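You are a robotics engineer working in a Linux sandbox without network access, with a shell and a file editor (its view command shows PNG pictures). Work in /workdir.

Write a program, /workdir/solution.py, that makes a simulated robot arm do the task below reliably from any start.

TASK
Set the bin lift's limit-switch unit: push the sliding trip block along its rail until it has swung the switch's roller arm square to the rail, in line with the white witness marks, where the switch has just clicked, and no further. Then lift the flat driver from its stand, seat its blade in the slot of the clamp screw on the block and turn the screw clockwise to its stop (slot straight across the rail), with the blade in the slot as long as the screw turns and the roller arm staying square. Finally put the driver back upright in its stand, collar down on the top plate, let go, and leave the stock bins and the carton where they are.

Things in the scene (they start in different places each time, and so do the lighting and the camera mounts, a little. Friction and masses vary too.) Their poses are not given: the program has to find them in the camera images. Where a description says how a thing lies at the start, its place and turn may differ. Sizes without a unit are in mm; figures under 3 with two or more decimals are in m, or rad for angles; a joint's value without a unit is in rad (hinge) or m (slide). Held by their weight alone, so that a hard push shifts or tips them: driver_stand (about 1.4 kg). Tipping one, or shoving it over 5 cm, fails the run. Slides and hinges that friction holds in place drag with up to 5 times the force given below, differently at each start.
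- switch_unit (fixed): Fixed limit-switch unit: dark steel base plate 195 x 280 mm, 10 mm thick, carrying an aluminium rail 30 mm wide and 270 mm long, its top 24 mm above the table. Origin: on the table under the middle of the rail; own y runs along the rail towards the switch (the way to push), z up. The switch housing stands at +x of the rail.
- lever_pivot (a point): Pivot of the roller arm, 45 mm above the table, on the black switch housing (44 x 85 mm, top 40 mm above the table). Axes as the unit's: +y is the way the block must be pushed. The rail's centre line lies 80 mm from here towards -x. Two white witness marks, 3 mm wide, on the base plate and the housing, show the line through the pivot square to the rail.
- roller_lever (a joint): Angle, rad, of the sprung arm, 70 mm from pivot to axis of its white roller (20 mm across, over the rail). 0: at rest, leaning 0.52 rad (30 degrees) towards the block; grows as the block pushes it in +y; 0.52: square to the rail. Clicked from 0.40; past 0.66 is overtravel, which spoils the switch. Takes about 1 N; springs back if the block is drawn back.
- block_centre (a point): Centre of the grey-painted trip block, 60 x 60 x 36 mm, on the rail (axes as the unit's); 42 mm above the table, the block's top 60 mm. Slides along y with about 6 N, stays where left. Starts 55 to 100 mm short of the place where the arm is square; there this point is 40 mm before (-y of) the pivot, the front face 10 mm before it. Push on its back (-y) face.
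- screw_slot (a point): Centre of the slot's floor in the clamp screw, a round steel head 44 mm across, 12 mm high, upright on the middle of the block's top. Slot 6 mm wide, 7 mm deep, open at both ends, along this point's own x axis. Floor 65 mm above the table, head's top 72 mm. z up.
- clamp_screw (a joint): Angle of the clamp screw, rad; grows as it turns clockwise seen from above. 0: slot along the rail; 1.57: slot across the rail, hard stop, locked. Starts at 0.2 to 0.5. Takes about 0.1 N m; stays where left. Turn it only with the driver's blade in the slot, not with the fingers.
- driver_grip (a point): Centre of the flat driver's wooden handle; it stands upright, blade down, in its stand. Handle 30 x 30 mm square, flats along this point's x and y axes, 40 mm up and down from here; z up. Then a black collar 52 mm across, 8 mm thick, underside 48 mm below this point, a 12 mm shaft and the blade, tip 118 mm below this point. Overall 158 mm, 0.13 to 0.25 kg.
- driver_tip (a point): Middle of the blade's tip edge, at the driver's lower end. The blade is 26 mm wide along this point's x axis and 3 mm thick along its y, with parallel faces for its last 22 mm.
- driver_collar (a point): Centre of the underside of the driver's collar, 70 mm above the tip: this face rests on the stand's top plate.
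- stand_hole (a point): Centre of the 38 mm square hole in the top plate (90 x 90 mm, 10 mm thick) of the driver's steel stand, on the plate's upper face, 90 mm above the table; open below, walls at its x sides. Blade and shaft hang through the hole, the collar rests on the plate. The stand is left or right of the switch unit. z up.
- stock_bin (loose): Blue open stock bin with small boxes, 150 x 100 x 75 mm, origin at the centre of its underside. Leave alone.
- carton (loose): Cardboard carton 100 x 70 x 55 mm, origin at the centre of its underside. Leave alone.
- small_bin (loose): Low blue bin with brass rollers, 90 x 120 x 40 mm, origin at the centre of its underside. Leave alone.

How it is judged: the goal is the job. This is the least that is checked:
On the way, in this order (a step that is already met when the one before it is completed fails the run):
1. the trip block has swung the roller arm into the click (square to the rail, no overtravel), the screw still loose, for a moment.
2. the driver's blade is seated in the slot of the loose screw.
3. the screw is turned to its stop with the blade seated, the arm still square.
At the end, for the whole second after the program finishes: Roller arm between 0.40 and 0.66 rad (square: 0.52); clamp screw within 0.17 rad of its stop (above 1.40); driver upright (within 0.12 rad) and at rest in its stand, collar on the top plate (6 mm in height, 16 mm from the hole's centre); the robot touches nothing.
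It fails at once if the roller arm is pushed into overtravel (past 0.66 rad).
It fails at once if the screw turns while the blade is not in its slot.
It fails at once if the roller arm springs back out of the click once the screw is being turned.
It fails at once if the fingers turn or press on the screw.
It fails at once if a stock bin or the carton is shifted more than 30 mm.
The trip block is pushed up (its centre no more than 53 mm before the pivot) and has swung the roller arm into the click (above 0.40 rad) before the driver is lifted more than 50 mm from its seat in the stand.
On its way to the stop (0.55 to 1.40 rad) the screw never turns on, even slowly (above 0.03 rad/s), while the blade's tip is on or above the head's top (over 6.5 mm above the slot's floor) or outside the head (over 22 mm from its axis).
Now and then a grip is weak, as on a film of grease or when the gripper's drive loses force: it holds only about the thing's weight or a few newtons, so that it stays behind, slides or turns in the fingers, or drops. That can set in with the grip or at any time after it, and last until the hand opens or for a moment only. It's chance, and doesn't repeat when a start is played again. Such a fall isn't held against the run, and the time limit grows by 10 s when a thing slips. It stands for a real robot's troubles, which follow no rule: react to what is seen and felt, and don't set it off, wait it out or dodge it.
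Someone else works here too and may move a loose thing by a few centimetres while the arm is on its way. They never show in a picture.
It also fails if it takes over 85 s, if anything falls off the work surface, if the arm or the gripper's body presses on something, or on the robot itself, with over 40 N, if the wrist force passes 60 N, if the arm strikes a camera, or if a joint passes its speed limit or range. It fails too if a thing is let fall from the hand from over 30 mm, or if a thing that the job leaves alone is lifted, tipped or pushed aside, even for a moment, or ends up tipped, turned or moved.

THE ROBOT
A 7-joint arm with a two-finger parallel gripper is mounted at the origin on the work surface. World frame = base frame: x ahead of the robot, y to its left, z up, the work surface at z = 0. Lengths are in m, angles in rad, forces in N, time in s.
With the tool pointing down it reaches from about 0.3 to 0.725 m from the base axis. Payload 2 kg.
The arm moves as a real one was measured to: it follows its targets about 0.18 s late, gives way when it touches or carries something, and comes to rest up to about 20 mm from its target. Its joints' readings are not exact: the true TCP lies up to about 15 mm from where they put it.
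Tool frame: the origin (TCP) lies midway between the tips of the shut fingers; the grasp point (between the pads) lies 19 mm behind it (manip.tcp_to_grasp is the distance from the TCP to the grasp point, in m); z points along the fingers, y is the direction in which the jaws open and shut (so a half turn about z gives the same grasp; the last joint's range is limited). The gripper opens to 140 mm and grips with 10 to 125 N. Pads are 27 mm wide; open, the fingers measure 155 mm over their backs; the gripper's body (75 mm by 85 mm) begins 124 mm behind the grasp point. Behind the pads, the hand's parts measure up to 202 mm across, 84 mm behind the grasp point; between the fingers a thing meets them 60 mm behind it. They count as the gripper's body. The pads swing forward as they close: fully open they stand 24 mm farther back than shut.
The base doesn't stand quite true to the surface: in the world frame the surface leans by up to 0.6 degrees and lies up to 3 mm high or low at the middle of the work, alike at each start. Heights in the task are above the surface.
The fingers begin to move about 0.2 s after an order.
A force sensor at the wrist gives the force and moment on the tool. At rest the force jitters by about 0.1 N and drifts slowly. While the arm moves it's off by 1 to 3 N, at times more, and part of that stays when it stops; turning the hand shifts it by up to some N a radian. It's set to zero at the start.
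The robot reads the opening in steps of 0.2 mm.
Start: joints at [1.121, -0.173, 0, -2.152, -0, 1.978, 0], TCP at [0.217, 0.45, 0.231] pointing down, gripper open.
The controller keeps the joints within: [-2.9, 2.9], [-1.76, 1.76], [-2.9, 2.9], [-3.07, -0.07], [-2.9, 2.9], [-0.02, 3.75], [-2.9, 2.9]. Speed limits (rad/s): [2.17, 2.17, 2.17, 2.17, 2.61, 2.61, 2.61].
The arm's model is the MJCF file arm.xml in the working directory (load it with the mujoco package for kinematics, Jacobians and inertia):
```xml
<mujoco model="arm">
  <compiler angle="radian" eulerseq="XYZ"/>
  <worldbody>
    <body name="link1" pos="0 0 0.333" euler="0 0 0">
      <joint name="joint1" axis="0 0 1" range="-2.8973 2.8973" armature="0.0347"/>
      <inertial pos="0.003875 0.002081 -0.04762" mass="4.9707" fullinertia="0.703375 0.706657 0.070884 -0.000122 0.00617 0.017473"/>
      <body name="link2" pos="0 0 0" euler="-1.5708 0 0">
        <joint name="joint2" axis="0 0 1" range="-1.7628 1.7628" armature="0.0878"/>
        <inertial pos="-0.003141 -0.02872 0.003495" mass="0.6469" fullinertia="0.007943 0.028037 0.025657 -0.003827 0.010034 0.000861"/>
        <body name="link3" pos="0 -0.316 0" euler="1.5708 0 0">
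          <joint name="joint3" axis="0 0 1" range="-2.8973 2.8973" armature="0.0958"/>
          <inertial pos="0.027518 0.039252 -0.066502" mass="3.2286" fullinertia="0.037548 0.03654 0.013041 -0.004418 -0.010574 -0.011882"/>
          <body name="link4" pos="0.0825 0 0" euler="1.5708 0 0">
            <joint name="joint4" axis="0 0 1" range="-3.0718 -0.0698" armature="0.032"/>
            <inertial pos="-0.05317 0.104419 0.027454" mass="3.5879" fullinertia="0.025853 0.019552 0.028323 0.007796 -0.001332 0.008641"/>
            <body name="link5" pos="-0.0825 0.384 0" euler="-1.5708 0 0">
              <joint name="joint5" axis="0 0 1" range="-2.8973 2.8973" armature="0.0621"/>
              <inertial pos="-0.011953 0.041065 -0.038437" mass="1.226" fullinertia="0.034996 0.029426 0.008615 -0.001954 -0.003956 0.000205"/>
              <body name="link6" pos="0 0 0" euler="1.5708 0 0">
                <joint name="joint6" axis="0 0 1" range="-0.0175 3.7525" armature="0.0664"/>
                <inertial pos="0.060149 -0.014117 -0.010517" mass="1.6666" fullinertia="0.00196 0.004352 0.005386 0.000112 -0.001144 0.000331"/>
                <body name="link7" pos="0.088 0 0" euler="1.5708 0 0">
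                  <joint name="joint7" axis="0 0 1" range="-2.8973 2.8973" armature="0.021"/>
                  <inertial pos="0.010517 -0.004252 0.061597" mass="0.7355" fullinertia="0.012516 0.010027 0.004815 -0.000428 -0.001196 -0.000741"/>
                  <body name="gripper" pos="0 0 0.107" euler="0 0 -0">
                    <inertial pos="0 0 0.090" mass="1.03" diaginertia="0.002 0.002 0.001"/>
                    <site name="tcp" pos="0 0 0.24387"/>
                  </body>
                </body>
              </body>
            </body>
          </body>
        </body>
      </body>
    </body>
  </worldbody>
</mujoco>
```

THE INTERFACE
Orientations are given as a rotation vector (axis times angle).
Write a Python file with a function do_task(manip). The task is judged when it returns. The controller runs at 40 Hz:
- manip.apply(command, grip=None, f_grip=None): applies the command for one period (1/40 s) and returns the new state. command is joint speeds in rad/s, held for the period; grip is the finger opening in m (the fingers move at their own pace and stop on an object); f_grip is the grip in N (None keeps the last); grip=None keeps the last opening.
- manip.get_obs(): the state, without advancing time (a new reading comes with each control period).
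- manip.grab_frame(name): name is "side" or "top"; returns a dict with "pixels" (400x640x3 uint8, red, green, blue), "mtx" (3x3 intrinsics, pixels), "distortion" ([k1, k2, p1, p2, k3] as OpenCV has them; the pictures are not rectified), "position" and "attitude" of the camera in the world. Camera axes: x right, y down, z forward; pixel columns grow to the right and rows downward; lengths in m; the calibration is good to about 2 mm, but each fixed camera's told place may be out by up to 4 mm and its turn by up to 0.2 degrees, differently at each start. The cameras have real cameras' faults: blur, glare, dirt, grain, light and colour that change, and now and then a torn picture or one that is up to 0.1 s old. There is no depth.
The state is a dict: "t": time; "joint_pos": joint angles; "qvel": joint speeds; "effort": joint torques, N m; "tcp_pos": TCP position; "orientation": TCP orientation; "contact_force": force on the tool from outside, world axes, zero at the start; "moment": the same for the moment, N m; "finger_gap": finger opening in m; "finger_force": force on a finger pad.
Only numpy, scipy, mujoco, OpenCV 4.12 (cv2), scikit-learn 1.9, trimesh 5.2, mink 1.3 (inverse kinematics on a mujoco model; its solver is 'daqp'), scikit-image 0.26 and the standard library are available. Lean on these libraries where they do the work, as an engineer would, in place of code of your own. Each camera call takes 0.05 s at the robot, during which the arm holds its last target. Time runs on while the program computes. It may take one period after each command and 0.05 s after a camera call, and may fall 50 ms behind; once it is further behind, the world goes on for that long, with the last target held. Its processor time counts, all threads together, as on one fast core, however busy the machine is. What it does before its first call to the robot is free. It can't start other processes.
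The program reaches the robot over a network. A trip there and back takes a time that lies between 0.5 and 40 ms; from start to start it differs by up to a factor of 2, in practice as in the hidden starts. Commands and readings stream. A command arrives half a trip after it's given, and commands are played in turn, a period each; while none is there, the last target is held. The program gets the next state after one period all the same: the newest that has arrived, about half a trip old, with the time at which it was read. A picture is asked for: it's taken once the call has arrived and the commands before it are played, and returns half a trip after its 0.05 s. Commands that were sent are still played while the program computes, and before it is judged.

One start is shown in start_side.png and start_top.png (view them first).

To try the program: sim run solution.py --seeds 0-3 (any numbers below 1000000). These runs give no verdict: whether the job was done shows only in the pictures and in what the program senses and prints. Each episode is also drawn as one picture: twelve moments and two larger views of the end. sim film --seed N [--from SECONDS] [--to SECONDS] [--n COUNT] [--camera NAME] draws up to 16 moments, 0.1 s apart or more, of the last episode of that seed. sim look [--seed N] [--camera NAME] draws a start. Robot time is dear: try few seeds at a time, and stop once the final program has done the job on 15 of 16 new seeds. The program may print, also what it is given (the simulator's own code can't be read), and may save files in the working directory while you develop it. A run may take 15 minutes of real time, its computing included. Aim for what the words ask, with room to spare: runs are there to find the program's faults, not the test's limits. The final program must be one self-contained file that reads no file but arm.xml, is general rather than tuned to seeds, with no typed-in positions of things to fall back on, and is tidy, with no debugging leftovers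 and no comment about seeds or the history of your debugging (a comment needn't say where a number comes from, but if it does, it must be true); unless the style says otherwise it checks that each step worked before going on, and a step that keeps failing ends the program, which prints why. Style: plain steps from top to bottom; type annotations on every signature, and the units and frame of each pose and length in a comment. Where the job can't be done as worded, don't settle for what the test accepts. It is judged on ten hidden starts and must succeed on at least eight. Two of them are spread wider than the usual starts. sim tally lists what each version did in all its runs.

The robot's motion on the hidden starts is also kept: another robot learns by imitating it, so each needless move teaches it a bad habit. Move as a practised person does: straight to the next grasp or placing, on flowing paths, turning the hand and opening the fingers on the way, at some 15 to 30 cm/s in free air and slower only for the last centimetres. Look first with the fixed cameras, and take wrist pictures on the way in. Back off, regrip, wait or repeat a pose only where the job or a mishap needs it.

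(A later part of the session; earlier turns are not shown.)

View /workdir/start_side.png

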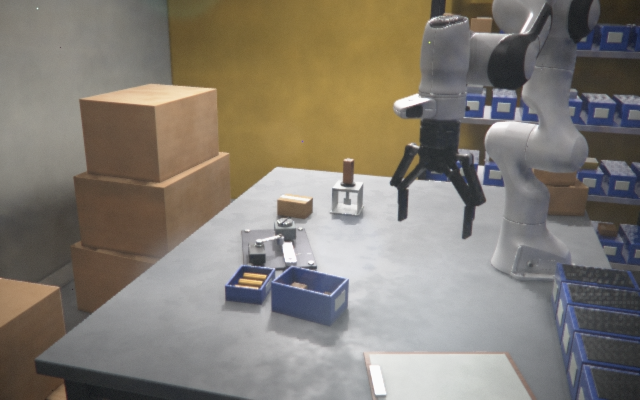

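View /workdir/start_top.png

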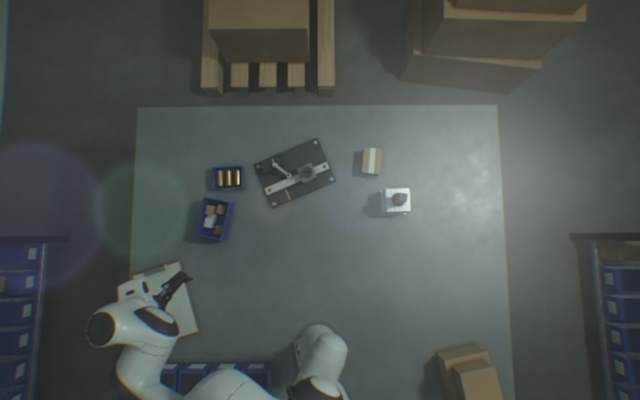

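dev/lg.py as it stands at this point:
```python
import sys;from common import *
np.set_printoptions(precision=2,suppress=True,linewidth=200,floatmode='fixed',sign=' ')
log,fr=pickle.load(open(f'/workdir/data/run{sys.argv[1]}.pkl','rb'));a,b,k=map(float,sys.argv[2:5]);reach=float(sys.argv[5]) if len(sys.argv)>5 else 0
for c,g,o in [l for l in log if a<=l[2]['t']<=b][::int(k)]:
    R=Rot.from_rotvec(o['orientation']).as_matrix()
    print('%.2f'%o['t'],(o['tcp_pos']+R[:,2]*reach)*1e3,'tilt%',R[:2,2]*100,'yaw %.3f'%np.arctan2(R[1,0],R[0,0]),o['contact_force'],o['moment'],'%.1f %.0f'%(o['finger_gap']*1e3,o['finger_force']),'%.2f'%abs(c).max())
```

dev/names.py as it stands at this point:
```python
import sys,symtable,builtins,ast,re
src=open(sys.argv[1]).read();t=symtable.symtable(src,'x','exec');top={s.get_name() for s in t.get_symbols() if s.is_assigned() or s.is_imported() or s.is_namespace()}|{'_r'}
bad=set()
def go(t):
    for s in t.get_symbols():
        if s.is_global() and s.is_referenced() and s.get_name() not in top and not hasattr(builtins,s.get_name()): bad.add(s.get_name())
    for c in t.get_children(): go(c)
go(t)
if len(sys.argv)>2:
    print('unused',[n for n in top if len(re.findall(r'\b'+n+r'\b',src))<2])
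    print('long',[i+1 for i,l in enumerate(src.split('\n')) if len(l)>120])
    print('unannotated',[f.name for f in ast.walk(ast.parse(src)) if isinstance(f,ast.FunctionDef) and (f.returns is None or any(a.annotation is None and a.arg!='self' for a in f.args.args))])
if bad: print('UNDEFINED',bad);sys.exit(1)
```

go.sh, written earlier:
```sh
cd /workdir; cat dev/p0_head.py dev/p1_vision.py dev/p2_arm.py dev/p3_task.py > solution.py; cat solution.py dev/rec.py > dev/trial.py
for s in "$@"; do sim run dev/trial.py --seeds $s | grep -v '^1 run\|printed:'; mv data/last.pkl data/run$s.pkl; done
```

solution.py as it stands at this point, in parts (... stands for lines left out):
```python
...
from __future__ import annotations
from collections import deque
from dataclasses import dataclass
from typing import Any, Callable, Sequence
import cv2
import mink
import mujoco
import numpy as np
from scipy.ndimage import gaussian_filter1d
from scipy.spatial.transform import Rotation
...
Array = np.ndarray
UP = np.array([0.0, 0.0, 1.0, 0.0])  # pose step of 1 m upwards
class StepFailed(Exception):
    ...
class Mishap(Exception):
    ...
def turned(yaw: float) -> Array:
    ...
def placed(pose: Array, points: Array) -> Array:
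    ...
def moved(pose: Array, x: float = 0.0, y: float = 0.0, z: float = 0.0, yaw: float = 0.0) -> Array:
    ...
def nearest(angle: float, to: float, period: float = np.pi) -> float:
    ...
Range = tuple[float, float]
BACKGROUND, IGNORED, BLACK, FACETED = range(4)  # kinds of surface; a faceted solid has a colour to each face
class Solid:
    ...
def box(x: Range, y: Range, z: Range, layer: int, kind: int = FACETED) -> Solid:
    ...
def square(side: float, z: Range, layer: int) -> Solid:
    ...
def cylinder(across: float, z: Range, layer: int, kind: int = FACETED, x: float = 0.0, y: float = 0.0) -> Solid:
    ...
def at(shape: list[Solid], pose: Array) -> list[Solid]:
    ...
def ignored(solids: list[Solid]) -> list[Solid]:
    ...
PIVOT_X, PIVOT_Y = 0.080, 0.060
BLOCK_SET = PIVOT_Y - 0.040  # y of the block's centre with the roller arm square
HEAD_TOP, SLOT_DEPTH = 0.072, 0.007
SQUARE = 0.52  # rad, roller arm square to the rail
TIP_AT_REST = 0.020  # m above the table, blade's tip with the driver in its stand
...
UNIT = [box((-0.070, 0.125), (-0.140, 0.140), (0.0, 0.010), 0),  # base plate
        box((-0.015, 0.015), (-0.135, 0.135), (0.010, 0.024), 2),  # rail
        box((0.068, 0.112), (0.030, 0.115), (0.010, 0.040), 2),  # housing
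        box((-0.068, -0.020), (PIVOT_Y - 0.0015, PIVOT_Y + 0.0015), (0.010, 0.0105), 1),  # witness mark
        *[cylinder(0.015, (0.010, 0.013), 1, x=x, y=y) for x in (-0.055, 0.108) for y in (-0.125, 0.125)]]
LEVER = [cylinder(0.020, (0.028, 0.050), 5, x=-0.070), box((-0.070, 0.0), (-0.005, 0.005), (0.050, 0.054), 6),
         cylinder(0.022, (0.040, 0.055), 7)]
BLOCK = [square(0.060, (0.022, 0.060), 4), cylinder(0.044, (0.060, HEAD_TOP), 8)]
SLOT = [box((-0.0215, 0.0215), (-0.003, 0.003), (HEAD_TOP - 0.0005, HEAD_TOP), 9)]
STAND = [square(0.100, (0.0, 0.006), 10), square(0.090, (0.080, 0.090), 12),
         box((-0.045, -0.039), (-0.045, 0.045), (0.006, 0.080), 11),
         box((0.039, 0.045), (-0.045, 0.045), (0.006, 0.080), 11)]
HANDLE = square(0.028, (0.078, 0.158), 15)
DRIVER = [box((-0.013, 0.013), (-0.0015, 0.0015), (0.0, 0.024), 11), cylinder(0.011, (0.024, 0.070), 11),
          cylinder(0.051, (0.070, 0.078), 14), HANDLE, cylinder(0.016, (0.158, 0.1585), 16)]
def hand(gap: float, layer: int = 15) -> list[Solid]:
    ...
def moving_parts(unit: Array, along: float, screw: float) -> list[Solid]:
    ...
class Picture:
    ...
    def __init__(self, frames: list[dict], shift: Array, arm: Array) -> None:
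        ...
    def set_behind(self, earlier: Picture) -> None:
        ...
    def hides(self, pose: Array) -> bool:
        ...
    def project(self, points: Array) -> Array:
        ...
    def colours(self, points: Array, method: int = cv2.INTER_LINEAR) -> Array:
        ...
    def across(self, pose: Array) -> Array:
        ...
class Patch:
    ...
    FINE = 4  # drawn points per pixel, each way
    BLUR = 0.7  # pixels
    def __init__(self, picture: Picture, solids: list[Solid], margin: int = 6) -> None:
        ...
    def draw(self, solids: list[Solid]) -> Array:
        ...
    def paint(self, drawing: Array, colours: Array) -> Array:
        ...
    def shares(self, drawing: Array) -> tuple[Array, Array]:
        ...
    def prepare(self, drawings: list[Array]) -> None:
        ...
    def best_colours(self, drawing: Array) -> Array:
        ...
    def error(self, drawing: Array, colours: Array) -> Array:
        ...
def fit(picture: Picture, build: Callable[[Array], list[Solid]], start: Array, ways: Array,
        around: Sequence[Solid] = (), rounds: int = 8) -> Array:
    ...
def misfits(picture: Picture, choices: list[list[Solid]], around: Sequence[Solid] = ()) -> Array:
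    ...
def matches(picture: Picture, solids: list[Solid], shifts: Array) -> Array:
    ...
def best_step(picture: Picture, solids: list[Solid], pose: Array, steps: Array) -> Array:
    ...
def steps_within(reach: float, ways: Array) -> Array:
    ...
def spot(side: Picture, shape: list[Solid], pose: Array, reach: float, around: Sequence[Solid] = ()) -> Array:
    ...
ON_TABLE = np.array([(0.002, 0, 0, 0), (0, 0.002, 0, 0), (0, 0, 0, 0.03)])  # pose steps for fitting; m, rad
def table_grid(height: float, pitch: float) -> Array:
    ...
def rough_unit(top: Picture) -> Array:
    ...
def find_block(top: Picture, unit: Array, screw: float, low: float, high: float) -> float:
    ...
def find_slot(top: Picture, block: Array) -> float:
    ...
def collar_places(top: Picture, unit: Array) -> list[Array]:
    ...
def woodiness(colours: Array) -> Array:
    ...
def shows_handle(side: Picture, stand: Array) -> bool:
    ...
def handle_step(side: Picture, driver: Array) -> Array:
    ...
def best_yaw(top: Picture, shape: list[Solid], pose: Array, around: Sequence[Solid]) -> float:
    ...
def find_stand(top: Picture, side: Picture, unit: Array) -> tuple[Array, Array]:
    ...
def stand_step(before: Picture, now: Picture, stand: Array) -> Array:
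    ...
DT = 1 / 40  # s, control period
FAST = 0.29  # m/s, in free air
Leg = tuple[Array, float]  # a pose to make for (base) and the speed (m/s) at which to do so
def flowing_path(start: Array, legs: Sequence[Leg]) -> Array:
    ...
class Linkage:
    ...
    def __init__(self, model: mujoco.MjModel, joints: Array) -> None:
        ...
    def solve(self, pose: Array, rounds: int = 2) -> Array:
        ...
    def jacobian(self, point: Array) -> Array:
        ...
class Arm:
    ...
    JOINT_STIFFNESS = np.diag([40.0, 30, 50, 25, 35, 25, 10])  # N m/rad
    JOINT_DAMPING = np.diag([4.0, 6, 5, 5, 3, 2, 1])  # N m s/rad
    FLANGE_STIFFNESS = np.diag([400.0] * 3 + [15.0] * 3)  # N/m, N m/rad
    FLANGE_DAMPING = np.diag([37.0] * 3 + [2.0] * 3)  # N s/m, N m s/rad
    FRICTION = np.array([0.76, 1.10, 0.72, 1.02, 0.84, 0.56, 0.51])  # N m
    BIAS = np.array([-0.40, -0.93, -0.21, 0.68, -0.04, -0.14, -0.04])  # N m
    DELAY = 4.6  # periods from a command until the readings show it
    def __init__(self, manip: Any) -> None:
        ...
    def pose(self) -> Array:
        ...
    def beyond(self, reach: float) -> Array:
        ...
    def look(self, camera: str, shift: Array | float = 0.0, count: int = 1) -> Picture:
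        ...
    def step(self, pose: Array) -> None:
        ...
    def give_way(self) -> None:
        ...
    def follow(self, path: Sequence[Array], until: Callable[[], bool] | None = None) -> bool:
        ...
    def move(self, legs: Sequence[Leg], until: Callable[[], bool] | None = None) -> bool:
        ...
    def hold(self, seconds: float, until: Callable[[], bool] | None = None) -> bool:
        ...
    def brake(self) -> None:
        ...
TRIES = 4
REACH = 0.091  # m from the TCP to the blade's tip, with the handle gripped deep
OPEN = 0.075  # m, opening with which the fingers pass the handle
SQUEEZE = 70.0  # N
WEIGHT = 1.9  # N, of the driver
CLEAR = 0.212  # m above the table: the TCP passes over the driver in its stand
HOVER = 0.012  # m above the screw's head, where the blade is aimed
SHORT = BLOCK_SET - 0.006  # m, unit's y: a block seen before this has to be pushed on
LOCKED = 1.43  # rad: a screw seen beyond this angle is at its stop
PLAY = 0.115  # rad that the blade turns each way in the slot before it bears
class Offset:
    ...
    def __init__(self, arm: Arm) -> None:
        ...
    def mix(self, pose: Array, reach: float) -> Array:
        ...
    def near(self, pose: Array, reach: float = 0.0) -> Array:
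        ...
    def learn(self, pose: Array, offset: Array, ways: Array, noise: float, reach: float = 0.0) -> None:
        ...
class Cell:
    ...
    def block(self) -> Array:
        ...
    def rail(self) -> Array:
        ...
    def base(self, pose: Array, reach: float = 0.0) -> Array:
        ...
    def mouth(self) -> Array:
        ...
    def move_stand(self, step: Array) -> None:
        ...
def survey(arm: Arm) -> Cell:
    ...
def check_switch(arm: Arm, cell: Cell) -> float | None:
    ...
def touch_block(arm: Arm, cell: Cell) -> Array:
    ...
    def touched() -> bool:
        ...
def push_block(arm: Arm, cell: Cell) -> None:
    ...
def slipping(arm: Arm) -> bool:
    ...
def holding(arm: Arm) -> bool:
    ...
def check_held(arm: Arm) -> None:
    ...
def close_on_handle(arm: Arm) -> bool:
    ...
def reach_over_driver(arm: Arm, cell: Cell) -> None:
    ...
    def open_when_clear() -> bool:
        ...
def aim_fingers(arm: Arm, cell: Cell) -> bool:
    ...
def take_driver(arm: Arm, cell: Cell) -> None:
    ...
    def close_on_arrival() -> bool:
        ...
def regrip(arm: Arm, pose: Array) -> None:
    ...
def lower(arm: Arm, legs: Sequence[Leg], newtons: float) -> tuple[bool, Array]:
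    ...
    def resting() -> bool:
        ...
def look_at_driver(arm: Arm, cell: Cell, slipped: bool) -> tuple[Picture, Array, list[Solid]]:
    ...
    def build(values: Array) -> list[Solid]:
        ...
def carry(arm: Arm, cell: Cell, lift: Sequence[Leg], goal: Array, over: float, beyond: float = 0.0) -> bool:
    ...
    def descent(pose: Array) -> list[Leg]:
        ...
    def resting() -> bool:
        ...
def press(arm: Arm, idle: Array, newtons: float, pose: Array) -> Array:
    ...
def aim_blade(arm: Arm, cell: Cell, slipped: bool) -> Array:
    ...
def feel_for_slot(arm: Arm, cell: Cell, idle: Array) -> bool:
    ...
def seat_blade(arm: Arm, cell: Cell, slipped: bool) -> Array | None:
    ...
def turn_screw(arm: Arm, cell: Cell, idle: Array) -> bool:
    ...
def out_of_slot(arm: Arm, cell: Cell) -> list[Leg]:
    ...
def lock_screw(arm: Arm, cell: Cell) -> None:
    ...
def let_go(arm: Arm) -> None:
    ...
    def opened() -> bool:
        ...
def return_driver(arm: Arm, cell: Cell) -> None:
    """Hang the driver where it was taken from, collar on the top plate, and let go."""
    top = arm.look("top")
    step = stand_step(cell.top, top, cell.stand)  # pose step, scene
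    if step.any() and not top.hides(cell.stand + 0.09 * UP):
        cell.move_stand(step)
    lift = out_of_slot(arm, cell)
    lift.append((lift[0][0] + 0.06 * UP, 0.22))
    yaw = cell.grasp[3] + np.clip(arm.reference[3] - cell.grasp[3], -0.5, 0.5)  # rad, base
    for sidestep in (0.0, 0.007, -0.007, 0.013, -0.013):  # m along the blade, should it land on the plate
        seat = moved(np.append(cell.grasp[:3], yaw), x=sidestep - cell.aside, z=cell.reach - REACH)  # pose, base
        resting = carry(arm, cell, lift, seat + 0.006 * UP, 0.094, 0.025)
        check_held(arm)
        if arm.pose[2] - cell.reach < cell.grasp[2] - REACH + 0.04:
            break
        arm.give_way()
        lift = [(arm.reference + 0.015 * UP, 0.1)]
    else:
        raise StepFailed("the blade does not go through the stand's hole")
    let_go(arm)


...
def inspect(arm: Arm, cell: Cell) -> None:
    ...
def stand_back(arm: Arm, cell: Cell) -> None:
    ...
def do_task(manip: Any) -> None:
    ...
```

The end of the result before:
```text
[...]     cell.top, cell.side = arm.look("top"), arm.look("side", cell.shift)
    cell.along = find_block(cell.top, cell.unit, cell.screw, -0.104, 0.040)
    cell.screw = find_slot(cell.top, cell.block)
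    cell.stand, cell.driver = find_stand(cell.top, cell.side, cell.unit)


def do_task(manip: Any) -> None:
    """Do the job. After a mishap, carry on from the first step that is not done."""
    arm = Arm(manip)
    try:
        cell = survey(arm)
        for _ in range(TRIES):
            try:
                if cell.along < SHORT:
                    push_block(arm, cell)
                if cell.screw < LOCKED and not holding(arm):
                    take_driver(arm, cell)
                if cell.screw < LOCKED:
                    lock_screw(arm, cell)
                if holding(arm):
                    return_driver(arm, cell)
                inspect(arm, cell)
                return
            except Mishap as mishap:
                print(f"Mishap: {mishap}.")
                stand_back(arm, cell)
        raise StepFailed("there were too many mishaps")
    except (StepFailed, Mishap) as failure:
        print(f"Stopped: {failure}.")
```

```bash
cd /workdir && python dev/lg.py 31 15.0 17.4 3 0.091; python dev/lg.py 32 19.1 23.4 5 0.091
```

```text
15.01 [ 551.18    9.98   75.12] tilt% [-0.11 -0.05] yaw 1.390 [-0.42 -0.22 -1.59] [-0.07 -0.03  0.00] 29.4 68 0.05
15.08 [ 551.31    9.99   74.04] tilt% [-0.05 -0.05] yaw 1.391 [-0.85 -0.13  2.48] [-0.05  0.30 -0.01] 29.4 69 0.06
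15.16 [ 551.98   10.00   74.11] tilt% [ 0.10 -0.04] yaw 1.391 [-0.25 -0.34  0.48] [-0.09  0.11  0.00] 29.4 69 0.09
15.23 [ 552.17   10.01   74.23] tilt% [ 0.17 -0.04] yaw 1.392 [ 0.17 -0.42 -0.70] [-0.07 -0.10 -0.01] 29.4 68 0.10
15.31 [ 551.67    9.98   74.05] tilt% [ 0.12 -0.04] yaw 1.392 [ 0.64 -0.04  1.26] [-0.06 -0.21  0.00] 29.4 69 0.10
15.38 [ 551.27    9.99   74.07] tilt% [ 0.10 -0.04] yaw 1.392 [ 0.44 -0.21  1.33] [-0.07 -0.23 -0.00] 29.4 69 0.06
15.46 [ 550.64    9.98   74.07] tilt% [ 0.07 -0.04] yaw 1.392 [ 0.46 -0.12  1.60] [-0.08 -0.26 -0.00] 29.4 69 0.06
15.53 [ 549.85   10.05   74.08] tilt% [ 0.04 -0.05] yaw 1.392 [ 0.49 -0.23  1.73] [-0.10 -0.29 -0.00] 29.4 69 0.05
15.61 [ 548.90   10.19   74.06] tilt% [-0.01 -0.05] yaw 1.392 [ 0.28 -0.03  2.12] [-0.12 -0.27  0.00] 29.4 69 2.00
15.68 [ 547.88   10.41   74.00] tilt% [-0.07 -0.05] yaw 1.393 [-0.15 -0.19  2.27] [-0.12 -0.27 -0.00] 29.4 69 0.11
15.76 [ 547.88   10.43   74.05] tilt% [-0.06 -0.05] yaw 1.393 [-0.83 -0.39  2.51] [-0.06  0.21 -0.00] 29.4 69 0.07
15.83 [ 547.95   10.43   74.09] tilt% [-0.05 -0.05] yaw 1.393 [-1.00 -0.46  2.00] [-0.06  0.32 -0.01] 29.4 69 0.07
15.91 [ 548.29   10.44   74.11] tilt% [-0.03 -0.05] yaw 1.393 [-1.06 -0.68  1.61] [-0.09  0.27 -0.01] 29.4 69 0.06
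15.98 [ 549.06   10.46   74.11] tilt% [ 0.01 -0.05] yaw 1.394 [-0.83 -0.22  1.78] [-0.10  0.27 -0.00] 29.4 69 0.05
16.06 [ 550.20   10.48   74.12] tilt% [ 0.06 -0.05] yaw 1.394 [-0.93  0.06  1.99] [-0.09  0.25 -0.00] 29.4 69 0.04
16.13 [ 551.47   10.49   74.05] tilt% [ 0.11 -0.04] yaw 1.394 [-0.83 -0.31  2.17] [-0.09  0.21 -0.01] 29.4 69 0.03
16.21 [ 552.71   10.53   73.90] tilt% [ 0.14 -0.04] yaw 1.394 [-0.52 -0.23  1.59] [-0.08  0.16 -0.01] 29.4 69 0.03
16.28 [ 552.91   10.51   72.51] tilt% [-0.07 -0.05] yaw 1.394 [ 0.33 -0.15 -0.87] [-0.08 -0.30 -0.01] 29.4 68 0.03
16.36 [ 552.92   10.34   70.47] tilt% [-0.39 -0.05] yaw 1.394 [ 0.20  0.23 -1.24] [-0.08 -0.26 -0.00] 29.4 68 0.55
16.43 [ 553.01   10.11   68.43] tilt% [-0.64 -0.06] yaw 1.395 [-0.67 -0.84 -1.25] [-0.21  0.04  0.01] 29.4 68 0.13
16.51 [ 553.25   10.17   67.02] tilt% [-0.48 -0.05] yaw 1.395 [ 0.10 -0.12  2.41] [-0.12  0.00 -0.01] 29.4 69 0.98
16.58 [ 553.36   10.22   67.10] tilt% [-0.34 -0.02] yaw 1.390 [ 0.08 -0.37  2.23] [-0.16 -0.08  0.03] 29.4 69 1.37
16.66 [ 553.57   10.18   66.99] tilt% [-0.22 -0.01] yaw 1.356 [ 0.39 -0.25  3.89] [-0.14 -0.03  0.03] 29.4 69 1.72
16.73 [ 553.93   10.16   66.98] tilt% [-0.09 -0.01] yaw 1.290 [ 0.29 -0.84  4.97] [-0.10  0.12  0.08] 29.4 69 1.20
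16.81 [ 553.75   10.15   66.95] tilt% [-0.10 -0.01] yaw 1.201 [-0.24 -0.36  5.06] [ 0.01  0.08  0.29] 29.4 69 1.24
16.88 [ 553.74   10.16   66.95] tilt% [-0.10 -0.01] yaw 1.108 [-1.64 -0.01  5.43] [ 0.10  0.43  0.30] 29.4 69 1.21
16.96 [ 553.70   10.16   66.93] tilt% [-0.10 -0.01] yaw 1.015 [-2.17  1.01  6.36] [ 0.22  0.67  0.29] 29.4 69 1.21
17.03 [ 553.64   10.17   66.89] tilt% [-0.11 -0.00] yaw 0.923 [-2.14  0.71  5.00] [ 0.34  0.79  0.30] 29.4 69 1.21
17.11 [ 553.54   10.23   66.89] tilt% [-0.12  0.01] yaw 0.832 [-1.38  0.76  5.50] [ 0.35  0.75  0.30] 29.4 69 1.21
17.18 [ 553.43   10.29   66.88] tilt% [-0.13  0.02] yaw 0.741 [-1.71  0.45  5.08] [ 0.40  0.68  0.31] 29.4 69 1.22
17.26 [ 553.34   10.34   66.88] tilt% [-0.13  0.03] yaw 0.651 [-1.15  0.49  4.48] [ 0.46  0.63  0.29] 29.4 69 1.21
17.33 [ 553.24   10.46   66.86] tilt% [-0.14  0.03] yaw 0.560 [-1.31  0.43  4.43] [ 0.41  0.53  0.31] 29.4 69 1.21
19.10 [ 545.87   19.07   76.63] tilt% [-0.04  0.06] yaw 1.579 [ 0.23 -0.30 -1.39] [-0.06 -0.06 -0.00] 29.2 68 0.06
19.23 [ 546.62   19.09   75.47] tilt% [ 0.14  0.06] yaw 1.579 [-0.42 -0.13  2.75] [-0.06  0.28 -0.00] 29.2 68 0.38
19.35 [ 546.54   19.08   75.50] tilt% [ 0.20  0.06] yaw 1.579 [ 0.20  0.01  0.94] [-0.02 -0.14 -0.00] 29.2 69 0.04
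19.48 [ 545.38   19.06   75.46] tilt% [ 0.14  0.06] yaw 1.579 [ 0.53  0.17  1.61] [-0.04 -0.20  0.00] 29.2 69 0.06
19.60 [ 544.10   19.01   75.43] tilt% [ 0.11  0.06] yaw 1.579 [ 2.40 -0.05 -0.18] [-0.04 -1.07  0.01] 29.2 68 0.05
19.73 [ 544.14   19.01   75.40] tilt% [ 0.24  0.07] yaw 1.579 [ 2.07 -0.19  1.41] [-0.02 -0.84  0.01] 29.2 69 0.07
19.85 [ 543.91   19.03   75.37] tilt% [ 0.34  0.07] yaw 1.579 [ 2.75 -0.24  0.84] [-0.03 -1.38  0.01] 29.2 69 0.16
19.98 [ 544.00   19.03   75.40] tilt% [ 0.41  0.07] yaw 1.579 [ 2.53 -0.21  1.02] [-0.03 -1.10  0.02] 29.2 69 0.08
20.10 [ 544.15   19.04   75.40] tilt% [ 0.41  0.07] yaw 1.579 [ 1.79  0.01  1.64] [-0.04 -0.77  0.01] 29.2 69 0.05
20.23 [ 544.45   19.05   75.36] tilt% [ 0.42  0.07] yaw 1.579 [ 0.03  0.13  3.67] [-0.06 -0.04  0.00] 29.2 69 0.05
20.35 [ 544.51   19.06   75.36] tilt% [ 0.39  0.07] yaw 1.579 [-0.20 -0.15  4.10] [-0.06  0.09 -0.00] 29.2 69 0.07
20.48 [ 544.61   19.06   75.38] tilt% [ 0.22  0.06] yaw 1.579 [-0.80 -0.21  3.67] [-0.09  0.21 -0.00] 29.2 69 0.06
20.60 [ 544.85   19.07   75.39] tilt% [-0.06  0.06] yaw 1.579 [-0.85  0.01  3.47] [-0.09  0.29  0.00] 29.2 69 0.05
20.73 [ 546.34   19.12   75.41] tilt% [-0.10  0.05] yaw 1.579 [-0.49  0.06  3.02] [-0.07  0.26  0.01] 29.2 69 0.04
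20.85 [ 547.27   19.15   75.43] tilt% [-0.23  0.05] yaw 1.579 [-1.73 -0.28  3.64] [-0.11  0.69  0.02] 29.2 69 0.16
20.98 [ 547.47   19.15   75.44] tilt% [-0.39  0.04] yaw 1.579 [-2.86 -0.33  3.89] [-0.15  1.17  0.04] 29.2 69 0.06
21.10 [ 547.67   19.17   75.47] tilt% [-0.39  0.04] yaw 1.579 [-3.73 -0.35  4.12] [-0.16  1.59  0.05] 29.2 69 0.19
21.23 [ 547.08   19.23   75.39] tilt% [-0.42  0.04] yaw 1.580 [-0.73 -0.50  2.93] [-0.21  0.25  0.03] 29.2 69 0.04
21.35 [ 547.10   19.24   75.38] tilt% [-0.30  0.05] yaw 1.580 [-0.88 -0.27  3.99] [-0.21  0.37  0.02] 29.2 69 0.01
21.48 [ 547.09   19.23   75.38] tilt% [-0.15  0.05] yaw 1.580 [-0.79 -0.40  3.87] [-0.18  0.36  0.01] 29.2 69 0.02
21.60 [ 547.07   19.23   75.39] tilt% [-0.06  0.06] yaw 1.580 [-0.86 -0.21  3.85] [-0.17  0.35  0.02] 29.2 69 0.86
21.73 [ 547.07   19.31   75.38] tilt% [-0.06  0.06] yaw 1.586 [-0.45 -0.50  3.75] [-0.21  0.20 -0.02] 29.2 69 0.31
21.85 [ 547.17   19.39   75.41] tilt% [-0.04  0.06] yaw 1.627 [-0.90 -0.17  3.81] [-0.12  0.47 -0.00] 29.2 69 0.18
21.98 [ 547.17   19.39   75.41] tilt% [-0.04  0.06] yaw 1.649 [-2.44 -0.38  5.06] [-0.19  1.02  0.01] 29.2 69 0.59
22.10 [ 547.17   19.39   75.41] tilt% [-0.04  0.06] yaw 1.637 [-1.43 -0.35  4.28] [-0.15  0.64  0.01] 29.2 69 0.54
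22.23 [ 547.22   19.39   75.42] tilt% [-0.03  0.06] yaw 1.586 [-0.63 -0.63  3.84] [-0.07  0.48  0.03] 29.2 69 0.23
22.35 [ 547.01   19.44   75.43] tilt% [-0.07  0.06] yaw 1.534 [-2.88 -0.19  5.13] [-0.07  1.43  0.06] 29.2 69 0.18
22.48 [ 546.76   19.48   75.44] tilt% [-0.12  0.05] yaw 1.511 [-3.16 -0.16  4.98] [-0.09  1.50  0.04] 29.2 69 0.59
22.60 [ 546.53   19.57   75.46] tilt% [-0.13  0.05] yaw 1.523 [-1.64 -0.34  2.45] [-0.17  0.58 -0.00] 29.2 69 1.33
22.73 [ 546.57   19.56   75.46] tilt% [-0.12  0.05] yaw 1.517 [-1.40 -0.64  2.89] [-0.08  0.87  0.07] 29.2 69 1.64
22.85 [ 545.88   19.61   75.42] tilt% [-0.15  0.05] yaw 1.410 [-0.64  0.54  2.94] [-0.06  0.37  0.53] 29.2 69 1.25
22.98 [ 546.31   19.64   75.42] tilt% [-0.04  0.06] yaw 1.254 [-1.36 -0.58  2.87] [-0.23  0.45  0.51] 29.2 69 1.22
23.10 [ 546.65   19.65   75.46] tilt% [ 0.03  0.06] yaw 1.098 [-0.27 -0.89  2.47] [-0.51  0.15  0.51] 29.2 69 1.21
23.23 [ 546.84   19.61   75.50] tilt% [ 0.08  0.05] yaw 0.946 [ 0.14 -2.52  1.43] [-0.84 -0.34  0.51] 29.2 69 1.21
23.35 [ 547.03   19.32   75.49] tilt% [ 0.12 -0.03] yaw 0.795 [ 1.04 -1.97  2.35] [-0.91 -0.52  0.53] 29.2 69 1.18
```

```bash
cd /workdir && python - <<'E'
s=open('dev/p3_task.py').read()
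a='''        raise StepFailed("the blade does not go through the stand's hole")
'''
assert a in s
s=s.replace(a,a+'''    if not (resting or slipping(arm)):
        raise StepFailed("the collar does not come down on the stand's plate")
''').replace("0.094, 0.025)","0.094, 0.040)")
open('dev/p3_task.py','w').write(s)
E
bash dev/go.sh && python dev/names.py solution.py all && sim run solution.py --seeds 100-103
```

```text
unused ['annotations', 'do_task', '_r']
long []
unannotated []
seed 100: ran (22.44 s, 0.47 s of it while the program computed)
  peaks (forces smoothed over 0.04 s; joint_speed as a share of its limit): {'wrist_N': 8.58, 'joint_speed': 0.47}
  printed:
    The block is 63 mm short, the screw at 0.41 rad.
    The screw is at its stop.
    Done. The roller arm is at 0.50 rad, the screw at 1.58 rad.
seed 101: ran (24.56 s, 0.47 s of it while the program computed)
  peaks (forces smoothed over 0.04 s; joint_speed as a share of its limit): {'wrist_N': 8.7, 'joint_speed': 0.67}
  printed:
    The block is 62 mm short, the screw at 0.41 rad.
    The screw is at its stop.
    Done. The roller arm is at 0.47 rad, the screw at 1.60 rad.
seed 102: ran (21.55 s, 0.42 s of it while the program computed)
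  peaks (forces smoothed over 0.04 s; joint_speed as a share of its limit): {'wrist_N': 8.36, 'joint_speed': 0.5}
  printed:
    The block is 71 mm short, the screw at 0.25 rad.
    The screw is at its stop.
    Done. The roller arm is at 0.47 rad, the screw at 1.59 rad.
seed 103: ran (22.34 s, 0.48 s of it while the program computed)
  peaks (forces smoothed over 0.04 s; joint_speed as a share of its limit): {'wrist_N': 8.61, 'joint_speed': 0.5}
  printed:
    The block is 82 mm short, the screw at 0.23 rad.
    The screw is at its stop.
    Done. The roller arm is at 0.50 rad, the screw at 1.62 rad.
seed 100 drawn, picture: /workdir/pics/film_50_100.png
seed 101 drawn, picture: /workdir/pics/film_50_101.png
seed 102 drawn, picture: /workdir/pics/film_50_102.png
seed 103 drawn, picture: /workdir/pics/film_50_103.png
4 run
```

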